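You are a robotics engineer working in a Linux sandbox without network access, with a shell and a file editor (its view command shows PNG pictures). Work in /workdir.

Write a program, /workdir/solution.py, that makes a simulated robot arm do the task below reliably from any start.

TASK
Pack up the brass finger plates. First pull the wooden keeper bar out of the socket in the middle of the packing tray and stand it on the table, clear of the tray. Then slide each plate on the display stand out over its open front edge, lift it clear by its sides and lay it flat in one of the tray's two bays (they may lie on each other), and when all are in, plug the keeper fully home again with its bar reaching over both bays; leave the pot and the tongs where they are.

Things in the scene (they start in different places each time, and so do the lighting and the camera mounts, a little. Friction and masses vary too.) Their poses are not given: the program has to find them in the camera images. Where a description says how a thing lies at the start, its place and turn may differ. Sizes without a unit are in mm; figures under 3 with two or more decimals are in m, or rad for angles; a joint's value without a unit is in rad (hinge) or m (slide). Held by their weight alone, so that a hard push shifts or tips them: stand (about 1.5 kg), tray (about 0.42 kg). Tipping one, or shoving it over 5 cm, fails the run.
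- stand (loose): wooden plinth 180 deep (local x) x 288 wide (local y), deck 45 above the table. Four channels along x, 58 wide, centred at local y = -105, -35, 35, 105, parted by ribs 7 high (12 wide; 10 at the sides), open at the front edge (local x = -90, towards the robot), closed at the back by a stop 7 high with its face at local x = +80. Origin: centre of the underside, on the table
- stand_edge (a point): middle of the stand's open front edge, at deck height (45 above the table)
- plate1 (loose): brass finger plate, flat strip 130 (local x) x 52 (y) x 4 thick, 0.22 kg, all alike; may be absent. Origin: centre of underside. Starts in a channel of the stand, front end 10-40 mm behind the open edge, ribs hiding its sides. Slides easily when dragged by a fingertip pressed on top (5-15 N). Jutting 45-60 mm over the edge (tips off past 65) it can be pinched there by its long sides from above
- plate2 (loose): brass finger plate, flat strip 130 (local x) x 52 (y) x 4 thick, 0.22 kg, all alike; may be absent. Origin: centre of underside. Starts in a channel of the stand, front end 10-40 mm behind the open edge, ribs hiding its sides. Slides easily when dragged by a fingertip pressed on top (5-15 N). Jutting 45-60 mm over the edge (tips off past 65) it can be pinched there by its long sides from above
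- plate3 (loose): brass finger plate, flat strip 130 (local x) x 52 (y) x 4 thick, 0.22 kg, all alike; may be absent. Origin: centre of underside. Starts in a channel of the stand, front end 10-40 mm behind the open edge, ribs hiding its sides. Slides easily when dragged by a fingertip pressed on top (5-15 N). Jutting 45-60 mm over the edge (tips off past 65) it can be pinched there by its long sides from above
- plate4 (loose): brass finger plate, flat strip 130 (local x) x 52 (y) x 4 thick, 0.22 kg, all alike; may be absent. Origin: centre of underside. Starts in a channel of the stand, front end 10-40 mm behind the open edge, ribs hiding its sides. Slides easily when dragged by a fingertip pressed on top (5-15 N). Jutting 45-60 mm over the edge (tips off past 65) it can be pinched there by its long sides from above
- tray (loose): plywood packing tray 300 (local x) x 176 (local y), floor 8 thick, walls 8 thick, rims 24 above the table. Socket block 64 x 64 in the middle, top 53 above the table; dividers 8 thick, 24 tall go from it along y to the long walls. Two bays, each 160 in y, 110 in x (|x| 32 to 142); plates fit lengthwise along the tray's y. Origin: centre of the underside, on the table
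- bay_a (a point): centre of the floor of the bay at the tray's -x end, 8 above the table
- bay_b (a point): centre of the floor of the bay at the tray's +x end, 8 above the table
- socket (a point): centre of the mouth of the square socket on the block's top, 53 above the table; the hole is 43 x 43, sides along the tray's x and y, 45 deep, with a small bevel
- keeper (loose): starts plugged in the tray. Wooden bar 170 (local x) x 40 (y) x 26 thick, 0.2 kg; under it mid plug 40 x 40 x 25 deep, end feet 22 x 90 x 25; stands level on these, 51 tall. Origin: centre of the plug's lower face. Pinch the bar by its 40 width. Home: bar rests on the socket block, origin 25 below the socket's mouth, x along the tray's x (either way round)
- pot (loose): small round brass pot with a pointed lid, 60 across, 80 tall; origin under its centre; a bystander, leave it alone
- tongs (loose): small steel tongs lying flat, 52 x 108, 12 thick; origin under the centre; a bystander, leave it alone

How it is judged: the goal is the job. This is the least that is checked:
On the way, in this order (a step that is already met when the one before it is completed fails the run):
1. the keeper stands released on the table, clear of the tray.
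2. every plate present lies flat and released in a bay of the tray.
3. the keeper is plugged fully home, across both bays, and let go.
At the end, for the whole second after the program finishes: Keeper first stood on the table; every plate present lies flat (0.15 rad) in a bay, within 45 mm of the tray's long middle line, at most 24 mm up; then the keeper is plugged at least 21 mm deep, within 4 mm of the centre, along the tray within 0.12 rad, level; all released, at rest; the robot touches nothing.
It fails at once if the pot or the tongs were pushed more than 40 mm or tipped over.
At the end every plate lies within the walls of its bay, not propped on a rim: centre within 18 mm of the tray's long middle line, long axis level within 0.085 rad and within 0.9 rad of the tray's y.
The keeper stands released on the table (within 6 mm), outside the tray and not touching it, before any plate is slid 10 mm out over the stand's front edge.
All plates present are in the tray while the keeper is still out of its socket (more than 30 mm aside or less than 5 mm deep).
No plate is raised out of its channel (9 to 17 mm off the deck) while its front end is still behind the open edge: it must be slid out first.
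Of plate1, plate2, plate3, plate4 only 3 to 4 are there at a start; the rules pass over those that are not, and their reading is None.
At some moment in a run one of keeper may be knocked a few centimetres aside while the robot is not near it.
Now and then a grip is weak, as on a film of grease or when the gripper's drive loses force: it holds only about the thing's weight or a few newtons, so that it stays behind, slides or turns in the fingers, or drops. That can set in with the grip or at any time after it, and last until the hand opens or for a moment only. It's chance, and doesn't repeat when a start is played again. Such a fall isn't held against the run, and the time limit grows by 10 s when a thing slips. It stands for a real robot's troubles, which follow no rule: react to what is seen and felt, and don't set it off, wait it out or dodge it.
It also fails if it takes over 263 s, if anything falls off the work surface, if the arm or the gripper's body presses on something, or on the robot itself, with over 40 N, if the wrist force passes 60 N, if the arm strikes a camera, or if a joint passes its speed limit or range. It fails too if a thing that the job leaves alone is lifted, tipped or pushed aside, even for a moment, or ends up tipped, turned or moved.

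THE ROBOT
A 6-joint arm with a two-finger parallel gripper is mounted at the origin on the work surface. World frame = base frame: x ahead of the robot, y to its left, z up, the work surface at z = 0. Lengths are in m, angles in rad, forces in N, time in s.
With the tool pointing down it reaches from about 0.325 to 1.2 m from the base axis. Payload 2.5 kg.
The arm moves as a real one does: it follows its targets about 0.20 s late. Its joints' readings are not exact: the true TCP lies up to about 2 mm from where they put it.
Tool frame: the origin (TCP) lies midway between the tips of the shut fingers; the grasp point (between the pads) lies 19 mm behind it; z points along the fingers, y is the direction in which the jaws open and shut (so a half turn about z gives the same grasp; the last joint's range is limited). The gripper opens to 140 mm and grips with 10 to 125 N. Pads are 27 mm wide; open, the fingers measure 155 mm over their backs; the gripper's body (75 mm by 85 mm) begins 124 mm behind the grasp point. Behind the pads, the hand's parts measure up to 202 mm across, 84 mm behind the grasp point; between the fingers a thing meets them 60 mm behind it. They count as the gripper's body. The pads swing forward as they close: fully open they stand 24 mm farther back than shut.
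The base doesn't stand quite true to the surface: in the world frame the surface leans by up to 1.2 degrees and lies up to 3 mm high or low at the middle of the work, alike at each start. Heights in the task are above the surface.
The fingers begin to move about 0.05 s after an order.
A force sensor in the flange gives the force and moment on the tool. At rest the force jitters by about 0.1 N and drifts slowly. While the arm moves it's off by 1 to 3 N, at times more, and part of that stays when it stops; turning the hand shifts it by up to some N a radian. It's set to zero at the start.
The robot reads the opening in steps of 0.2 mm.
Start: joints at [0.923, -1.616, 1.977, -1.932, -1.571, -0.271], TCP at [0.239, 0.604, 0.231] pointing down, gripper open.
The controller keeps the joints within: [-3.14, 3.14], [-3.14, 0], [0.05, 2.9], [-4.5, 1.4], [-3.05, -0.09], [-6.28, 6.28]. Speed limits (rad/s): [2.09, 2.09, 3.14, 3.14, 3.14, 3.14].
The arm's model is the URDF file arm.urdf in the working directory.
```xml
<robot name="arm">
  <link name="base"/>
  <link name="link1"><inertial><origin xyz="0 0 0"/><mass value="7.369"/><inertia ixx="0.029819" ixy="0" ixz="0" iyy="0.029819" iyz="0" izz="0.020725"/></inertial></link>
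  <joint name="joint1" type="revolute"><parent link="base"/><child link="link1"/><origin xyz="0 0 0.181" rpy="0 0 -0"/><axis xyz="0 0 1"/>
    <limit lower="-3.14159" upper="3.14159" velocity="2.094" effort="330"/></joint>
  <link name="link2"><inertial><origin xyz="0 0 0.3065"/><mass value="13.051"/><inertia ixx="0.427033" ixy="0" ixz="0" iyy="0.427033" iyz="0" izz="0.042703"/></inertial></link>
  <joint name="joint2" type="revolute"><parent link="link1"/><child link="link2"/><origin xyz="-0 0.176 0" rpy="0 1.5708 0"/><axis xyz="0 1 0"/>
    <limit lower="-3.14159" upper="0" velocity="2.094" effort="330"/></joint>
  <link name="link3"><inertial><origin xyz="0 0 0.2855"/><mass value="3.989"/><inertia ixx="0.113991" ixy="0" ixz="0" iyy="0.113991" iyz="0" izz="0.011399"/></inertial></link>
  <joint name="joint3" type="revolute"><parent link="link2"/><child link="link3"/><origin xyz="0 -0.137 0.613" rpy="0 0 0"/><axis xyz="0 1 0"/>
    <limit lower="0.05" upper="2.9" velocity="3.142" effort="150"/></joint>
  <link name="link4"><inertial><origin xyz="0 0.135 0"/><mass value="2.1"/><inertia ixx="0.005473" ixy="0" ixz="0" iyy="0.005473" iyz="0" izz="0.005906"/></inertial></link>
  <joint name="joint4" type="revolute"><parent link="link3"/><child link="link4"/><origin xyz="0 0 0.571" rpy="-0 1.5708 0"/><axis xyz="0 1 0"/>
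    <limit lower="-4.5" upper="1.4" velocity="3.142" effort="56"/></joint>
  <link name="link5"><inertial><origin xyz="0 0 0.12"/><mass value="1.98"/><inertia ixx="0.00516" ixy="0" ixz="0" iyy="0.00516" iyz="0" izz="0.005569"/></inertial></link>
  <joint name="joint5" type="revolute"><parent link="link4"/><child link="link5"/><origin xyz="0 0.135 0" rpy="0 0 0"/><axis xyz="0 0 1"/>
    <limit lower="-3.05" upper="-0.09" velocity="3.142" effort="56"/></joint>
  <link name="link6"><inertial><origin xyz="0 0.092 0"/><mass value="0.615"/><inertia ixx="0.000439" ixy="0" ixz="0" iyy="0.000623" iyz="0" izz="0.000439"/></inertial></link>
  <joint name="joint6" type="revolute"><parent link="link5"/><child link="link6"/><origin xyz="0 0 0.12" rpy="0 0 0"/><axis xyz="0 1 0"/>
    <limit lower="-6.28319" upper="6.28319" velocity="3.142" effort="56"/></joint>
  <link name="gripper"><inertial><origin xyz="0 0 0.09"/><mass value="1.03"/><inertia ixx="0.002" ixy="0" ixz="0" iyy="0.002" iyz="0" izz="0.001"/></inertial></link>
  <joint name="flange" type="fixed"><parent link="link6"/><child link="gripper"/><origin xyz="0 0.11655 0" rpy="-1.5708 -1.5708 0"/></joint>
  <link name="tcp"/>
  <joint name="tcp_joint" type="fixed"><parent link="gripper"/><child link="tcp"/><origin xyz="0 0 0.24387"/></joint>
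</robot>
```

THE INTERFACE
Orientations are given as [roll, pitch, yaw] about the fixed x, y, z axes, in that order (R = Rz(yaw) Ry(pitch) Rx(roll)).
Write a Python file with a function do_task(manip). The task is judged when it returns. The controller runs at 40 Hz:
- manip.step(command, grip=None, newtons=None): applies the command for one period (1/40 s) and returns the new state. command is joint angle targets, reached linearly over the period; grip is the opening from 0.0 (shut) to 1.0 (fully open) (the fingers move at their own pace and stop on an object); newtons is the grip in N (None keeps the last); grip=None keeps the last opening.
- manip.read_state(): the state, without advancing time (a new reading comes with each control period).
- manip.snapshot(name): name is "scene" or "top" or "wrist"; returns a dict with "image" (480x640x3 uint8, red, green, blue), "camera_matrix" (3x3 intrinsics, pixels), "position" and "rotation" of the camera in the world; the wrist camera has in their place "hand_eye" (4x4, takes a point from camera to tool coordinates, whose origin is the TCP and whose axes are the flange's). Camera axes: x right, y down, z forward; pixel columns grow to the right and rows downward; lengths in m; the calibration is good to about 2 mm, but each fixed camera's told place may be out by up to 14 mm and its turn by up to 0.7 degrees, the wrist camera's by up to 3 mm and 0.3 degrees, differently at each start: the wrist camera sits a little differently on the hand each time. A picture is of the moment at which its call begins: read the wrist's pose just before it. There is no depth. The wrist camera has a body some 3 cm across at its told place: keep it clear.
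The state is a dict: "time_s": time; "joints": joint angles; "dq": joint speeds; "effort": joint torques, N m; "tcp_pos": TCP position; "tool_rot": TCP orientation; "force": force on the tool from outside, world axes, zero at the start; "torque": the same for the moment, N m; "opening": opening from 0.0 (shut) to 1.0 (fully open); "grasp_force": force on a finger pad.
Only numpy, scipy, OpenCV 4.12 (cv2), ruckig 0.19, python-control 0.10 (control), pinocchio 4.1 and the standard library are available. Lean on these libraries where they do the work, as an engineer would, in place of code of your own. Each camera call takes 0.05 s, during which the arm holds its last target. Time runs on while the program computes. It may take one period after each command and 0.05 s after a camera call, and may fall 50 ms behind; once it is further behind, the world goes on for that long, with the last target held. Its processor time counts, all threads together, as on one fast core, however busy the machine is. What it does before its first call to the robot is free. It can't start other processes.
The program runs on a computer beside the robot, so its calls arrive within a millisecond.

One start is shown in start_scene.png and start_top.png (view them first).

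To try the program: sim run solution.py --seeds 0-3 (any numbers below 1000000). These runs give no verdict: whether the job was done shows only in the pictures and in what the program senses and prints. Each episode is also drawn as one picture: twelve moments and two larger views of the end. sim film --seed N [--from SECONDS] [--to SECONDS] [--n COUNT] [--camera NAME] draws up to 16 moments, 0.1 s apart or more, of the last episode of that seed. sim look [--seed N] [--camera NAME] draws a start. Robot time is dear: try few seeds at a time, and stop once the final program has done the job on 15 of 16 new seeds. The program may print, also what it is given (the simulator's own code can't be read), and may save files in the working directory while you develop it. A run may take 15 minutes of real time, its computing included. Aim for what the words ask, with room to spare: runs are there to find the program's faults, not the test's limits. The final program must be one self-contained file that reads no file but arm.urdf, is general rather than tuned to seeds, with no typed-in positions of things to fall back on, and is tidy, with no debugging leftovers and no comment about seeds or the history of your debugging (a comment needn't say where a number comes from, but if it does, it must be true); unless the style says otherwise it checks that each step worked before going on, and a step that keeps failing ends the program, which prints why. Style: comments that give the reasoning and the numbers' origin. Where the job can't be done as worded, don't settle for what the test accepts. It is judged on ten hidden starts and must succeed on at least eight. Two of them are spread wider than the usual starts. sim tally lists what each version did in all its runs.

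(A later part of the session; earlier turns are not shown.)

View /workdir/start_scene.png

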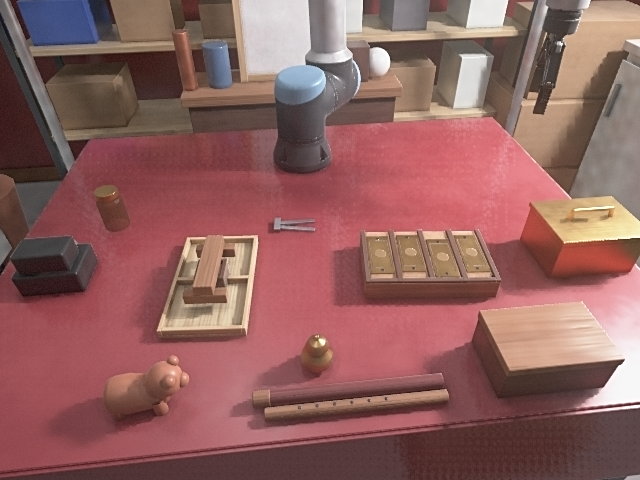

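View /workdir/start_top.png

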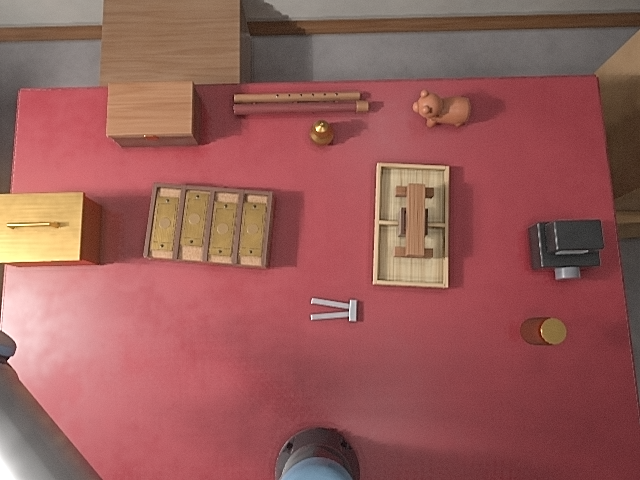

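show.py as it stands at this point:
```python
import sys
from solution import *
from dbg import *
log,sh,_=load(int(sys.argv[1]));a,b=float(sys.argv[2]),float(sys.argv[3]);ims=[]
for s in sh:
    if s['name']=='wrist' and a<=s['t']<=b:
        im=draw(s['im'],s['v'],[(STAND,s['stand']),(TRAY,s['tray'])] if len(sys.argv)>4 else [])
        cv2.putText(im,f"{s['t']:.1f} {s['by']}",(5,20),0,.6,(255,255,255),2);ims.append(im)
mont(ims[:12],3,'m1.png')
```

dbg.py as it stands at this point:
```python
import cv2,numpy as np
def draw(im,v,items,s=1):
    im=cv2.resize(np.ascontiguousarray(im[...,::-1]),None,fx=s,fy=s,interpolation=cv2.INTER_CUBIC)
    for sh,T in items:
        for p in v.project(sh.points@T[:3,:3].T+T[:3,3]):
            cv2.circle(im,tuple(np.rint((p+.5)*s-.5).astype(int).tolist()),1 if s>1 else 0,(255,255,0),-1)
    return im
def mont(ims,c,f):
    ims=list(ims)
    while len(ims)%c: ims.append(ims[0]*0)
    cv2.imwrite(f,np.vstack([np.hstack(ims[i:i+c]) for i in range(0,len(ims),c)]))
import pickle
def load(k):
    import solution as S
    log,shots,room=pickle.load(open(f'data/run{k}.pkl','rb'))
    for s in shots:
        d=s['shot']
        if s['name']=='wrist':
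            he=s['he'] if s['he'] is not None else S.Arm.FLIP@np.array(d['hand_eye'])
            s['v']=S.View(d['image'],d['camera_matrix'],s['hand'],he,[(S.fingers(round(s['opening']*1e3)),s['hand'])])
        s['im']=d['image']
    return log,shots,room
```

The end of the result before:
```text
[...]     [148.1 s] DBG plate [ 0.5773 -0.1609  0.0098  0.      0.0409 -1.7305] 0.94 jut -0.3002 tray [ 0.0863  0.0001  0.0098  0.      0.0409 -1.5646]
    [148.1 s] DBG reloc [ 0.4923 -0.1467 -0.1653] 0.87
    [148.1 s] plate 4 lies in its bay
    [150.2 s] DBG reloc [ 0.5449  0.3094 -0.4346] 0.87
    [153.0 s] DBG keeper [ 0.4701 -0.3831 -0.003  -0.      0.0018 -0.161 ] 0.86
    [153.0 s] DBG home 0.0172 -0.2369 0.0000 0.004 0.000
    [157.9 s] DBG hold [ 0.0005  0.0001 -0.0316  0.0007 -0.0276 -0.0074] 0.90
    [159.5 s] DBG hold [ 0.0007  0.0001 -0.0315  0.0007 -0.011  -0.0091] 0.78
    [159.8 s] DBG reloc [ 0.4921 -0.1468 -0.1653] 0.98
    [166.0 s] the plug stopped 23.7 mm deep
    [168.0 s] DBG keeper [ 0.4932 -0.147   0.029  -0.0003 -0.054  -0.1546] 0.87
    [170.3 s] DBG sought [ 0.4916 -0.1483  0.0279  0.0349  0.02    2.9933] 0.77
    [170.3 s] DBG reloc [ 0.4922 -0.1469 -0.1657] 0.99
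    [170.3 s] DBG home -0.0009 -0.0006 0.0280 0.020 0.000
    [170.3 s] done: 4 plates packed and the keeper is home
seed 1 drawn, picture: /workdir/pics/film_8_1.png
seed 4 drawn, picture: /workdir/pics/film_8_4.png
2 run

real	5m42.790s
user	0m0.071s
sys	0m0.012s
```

View /workdir/pics/film_8_4.png

```bash
cd /workdir; python3 show.py 4 143 171; python3 - <<'E'
from dbg import *
np.set_printoptions(precision=4,suppress=True,linewidth=200)
for k,a,b in((3,149,155.8),(4,160,166.5)):
  log,sh,_=load(k);print()
  for r in log[(log[:,0]>a)&(log[:,0]<b)][::12]: print(r[[0,3,10,11,12,16,17]])
log,sh,_=load(4)
for r in log[(log[:,0]>56.5)&(log[:,0]<60.8)][::6]: print(r[[0,1,3,10,11,12,16,17]])
E
```

View /workdir/m1.png

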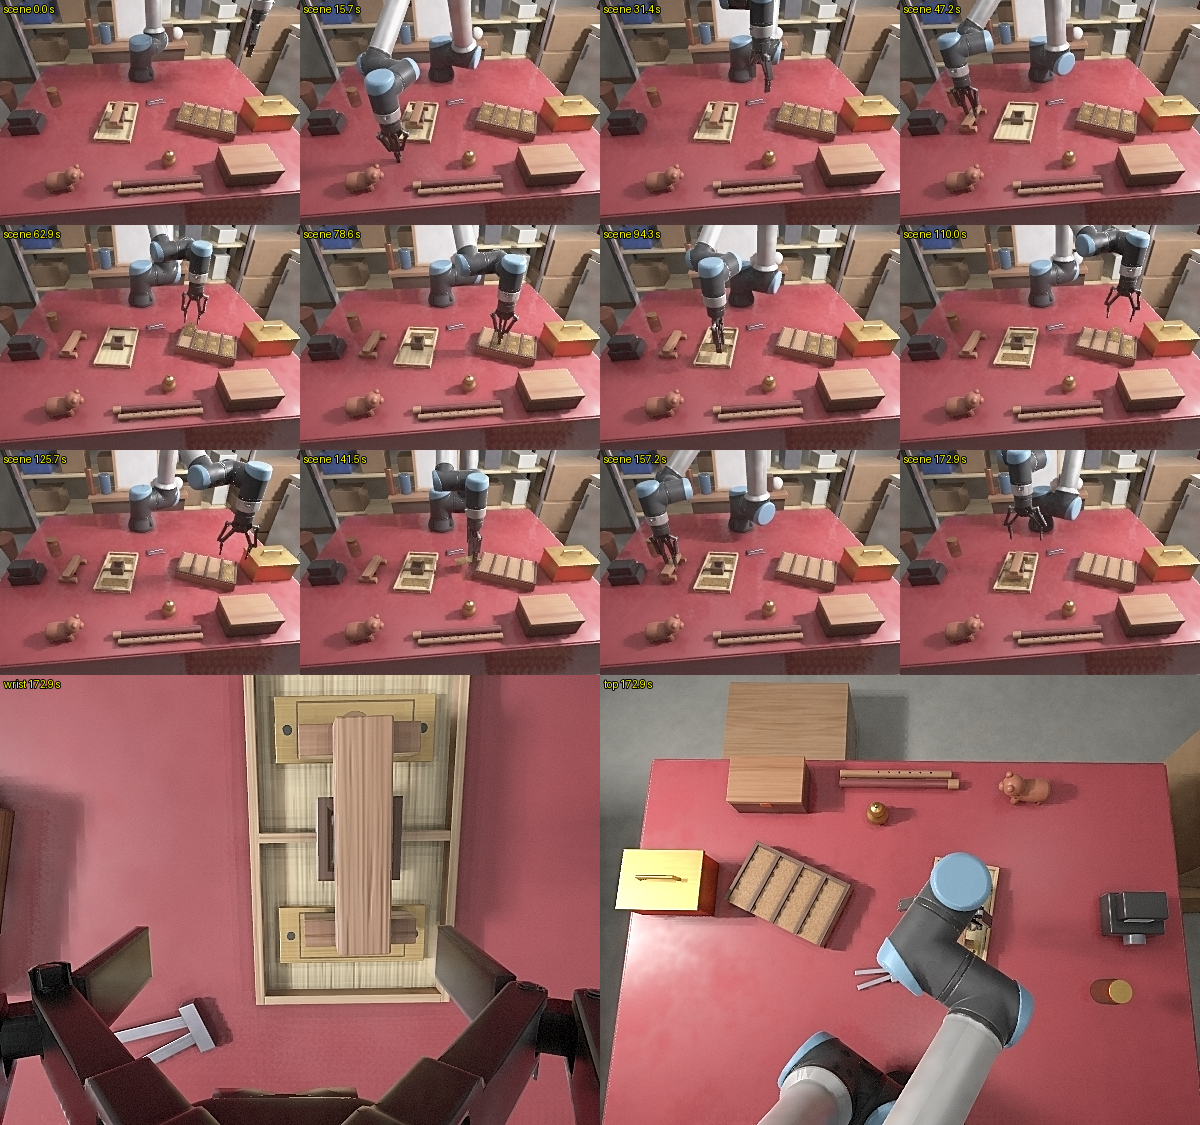

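```text

[149.025    0.0991  -5.4025   0.4339  -1.3132   0.2688  49.1775]
[149.325    0.09    -4.8668   0.2808  -0.9644   0.2688  49.1739]
[149.625    0.09    -4.7991  -0.2948  -1.2437   0.2688  49.1752]
[149.925    0.0891  -4.7182  -0.1984  -1.2541   0.2688  49.1755]
[150.225    0.0873  -5.0043   0.1258  -0.5421   0.2688  49.1757]
[150.525    0.0855  -4.8313   0.5747  -0.8482   0.2688  49.176 ]
[150.825    0.0837  -4.9909   0.4186  -1.2031   0.2688  49.1763]
[151.125    0.0819  -4.6413   0.0066  -1.1131   0.2688  49.1766]
[151.425    0.0801  -4.2568   0.063   -1.469    0.2688  49.177 ]
[151.725    0.0783  -4.3192   0.1747  -1.4238   0.2688  49.1754]
[152.025    0.0765  -4.489    0.237   -0.9013   0.2688  49.1775]
[152.325    0.0747  -4.3699   0.1303  -0.915    0.2688  49.1783]
[152.625    0.0729  -4.6946   0.1215  -1.0294   0.2688  49.1777]
[152.925    0.0711  -4.2484   0.0518  -1.2661   0.2688  49.1769]
[153.225    0.0693  -4.2809   0.1329  -1.5452   0.2688  49.1766]
[153.525    0.0675  -5.0389  -0.0767  -1.3167   0.2688  49.1785]
[153.825    0.0657  -4.6585  -0.1338  -1.3081   0.2688  49.1781]
[154.125    0.0639  -4.9886   0.3427  -1.0055   0.2688  49.1788]
[154.425    0.0621  -4.7528   0.2927  -1.3448   0.2688  49.178 ]
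[154.725    0.0603  -4.778   -0.0561  -0.9599   0.2688  49.1773]
[155.025    0.0608  -4.2189  -0.1758   4.1559   0.2688  49.6974]
[155.325    0.0608  -4.5586  -0.1879   0.7407   0.3549   0.    ]
[155.625    0.0687  -4.8599   0.1753  -0.0983   0.3549   0.    ]

[160.0167   0.0935   0.9782   3.8126  -0.7339   0.2688  49.169 ]
[160.3167   0.0895   0.9216   3.9103  -1.5199   0.2688  49.1655]
[160.6167   0.0895   1.2605   3.8476  -1.3619   0.2688  49.1664]
[160.9167   0.088    0.963    3.943   -1.368    0.2688  49.1659]
[161.2167   0.0862   0.4958   4.1001  -1.4364   0.2688  49.167 ]
[161.5167   0.0844   0.6762   3.7573  -0.8688   0.2688  49.1664]
[161.8167   0.0826   0.9949   4.1233  -1.4127   0.2688  49.1674]
[162.1167   0.0808   0.9924   4.2601  -1.5693   0.2688  49.1664]
[162.4167   0.079    0.785    4.0629  -0.9714   0.2688  49.167 ]
[162.7167   0.0772   0.5773   4.1003  -1.4163   0.2688  49.1677]
[163.0167   0.0754   0.687    3.5195  -0.8209   0.2688  49.1671]
[163.3167   0.0736   0.6587   4.27    -1.3867   0.2688  49.1676]
[163.6167   0.0718   0.5137   4.1006  -1.1989   0.2688  49.1671]
[163.9167   0.07     1.2952   4.3133  -1.7122   0.2688  49.1668]
[164.2167   0.0682   0.415    4.4639  -1.6015   0.2688  49.1677]
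[164.5167   0.0664   0.7643   3.9708  -1.5628   0.2688  49.167 ]
[164.8167   0.0646   0.8989   4.2233  -1.148    0.2688  49.1673]
[165.1167   0.0628   0.5877   3.9365  -1.6095   0.2688  49.1675]
[165.4167   0.061    0.4114   3.8224  -1.0874   0.2688  49.1672]
[165.7167   0.0607  -1.8985   5.6851   9.9862   0.2688  50.1071]
[166.0167   0.0607   0.992    4.1812   1.5733   0.2688  49.4612]
[166.3167   0.0613   0.7975   4.485    0.3019   0.3549   0.    ]
[56.5167  0.5283  0.049   1.8959  4.2948  1.7646  0.      0.9253]
[56.6667  0.5283  0.0488  1.591   4.1843  0.6743 -0.      0.2585]
[56.8167  0.528   0.0486  0.5939  3.9566  3.1276  0.      1.6986]
[56.9667  0.5277  0.0486  2.1456  2.773   3.3777  0.      1.8219]
[57.1167  0.5275  0.0485  2.7791  3.1001  3.9548  0.      1.8845]
[57.2667  0.5272  0.0484  2.9978  2.8022  4.4163  0.      2.248 ]
[57.4167  0.5269  0.0483  3.1753  3.1013  4.9516  0.      2.5952]
[57.5667  0.5267  0.0482  3.3668  3.0372  5.6527  0.      2.9317]
[57.7167  0.5265  0.0482  3.6832  3.3483  6.4277  0.      3.2339]
[57.8667  0.5227  0.0481  4.0259  3.0373  6.999   0.      3.3392]
[58.0167  0.5172  0.0481  4.145   3.3903  7.575   0.      3.6214]
[58.1667  0.5118  0.048   3.9175  3.1283  7.2783  0.      3.8559]
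[58.3167  0.5064  0.048   4.5874  2.616   8.2198  0.      4.0679]
[58.4667  0.5009  0.048   4.432   3.1544  8.3197  0.      4.2641]
[58.6167  0.4955  0.0479  4.5736  2.5319  8.9829  0.      4.4493]
[58.7667  0.49    0.0479  4.614   2.817   9.5626  0.      4.608 ]
[58.9167  0.4846  0.0479  4.472   3.7311  9.6821  0.      4.7387]
[59.0667  0.4791  0.0479  4.9533  3.0542 10.0812  0.      4.8598]
[59.2167  0.4737  0.0479  4.6414  3.5004  9.5337  0.      4.9686]
[59.3667  0.4682  0.0478  4.6036  2.5276  9.8562  0.      5.0677]
[59.5167  0.4628  0.0478  5.2608  2.976  10.0244  0.      5.165 ]
[59.6667  0.4575  0.0478  5.2874  3.5975 10.771   0.      5.2518]
[59.8167  0.4565  0.0478  4.6618  2.9132 10.9642  0.      5.4254]
[59.9667  0.4565  0.0478  4.8092  3.0418 10.7927  0.      5.3905]
[60.1167  0.4565  0.0478  4.8554  3.0218 10.7769  0.      5.4067]
[60.2667  0.4565  0.0493  2.9007  4.6909  2.268  -0.      1.0922]
[60.4167  0.4565  0.0519  1.7274  4.3391 -0.0719 -0.      0.    ]
[60.5667  0.4565  0.0722  0.9197  4.2835 -0.7126 -0.      0.    ]
[60.7167  0.4565  0.1025  1.1906  4.8729 -0.8405 -0.      0.    ]
```

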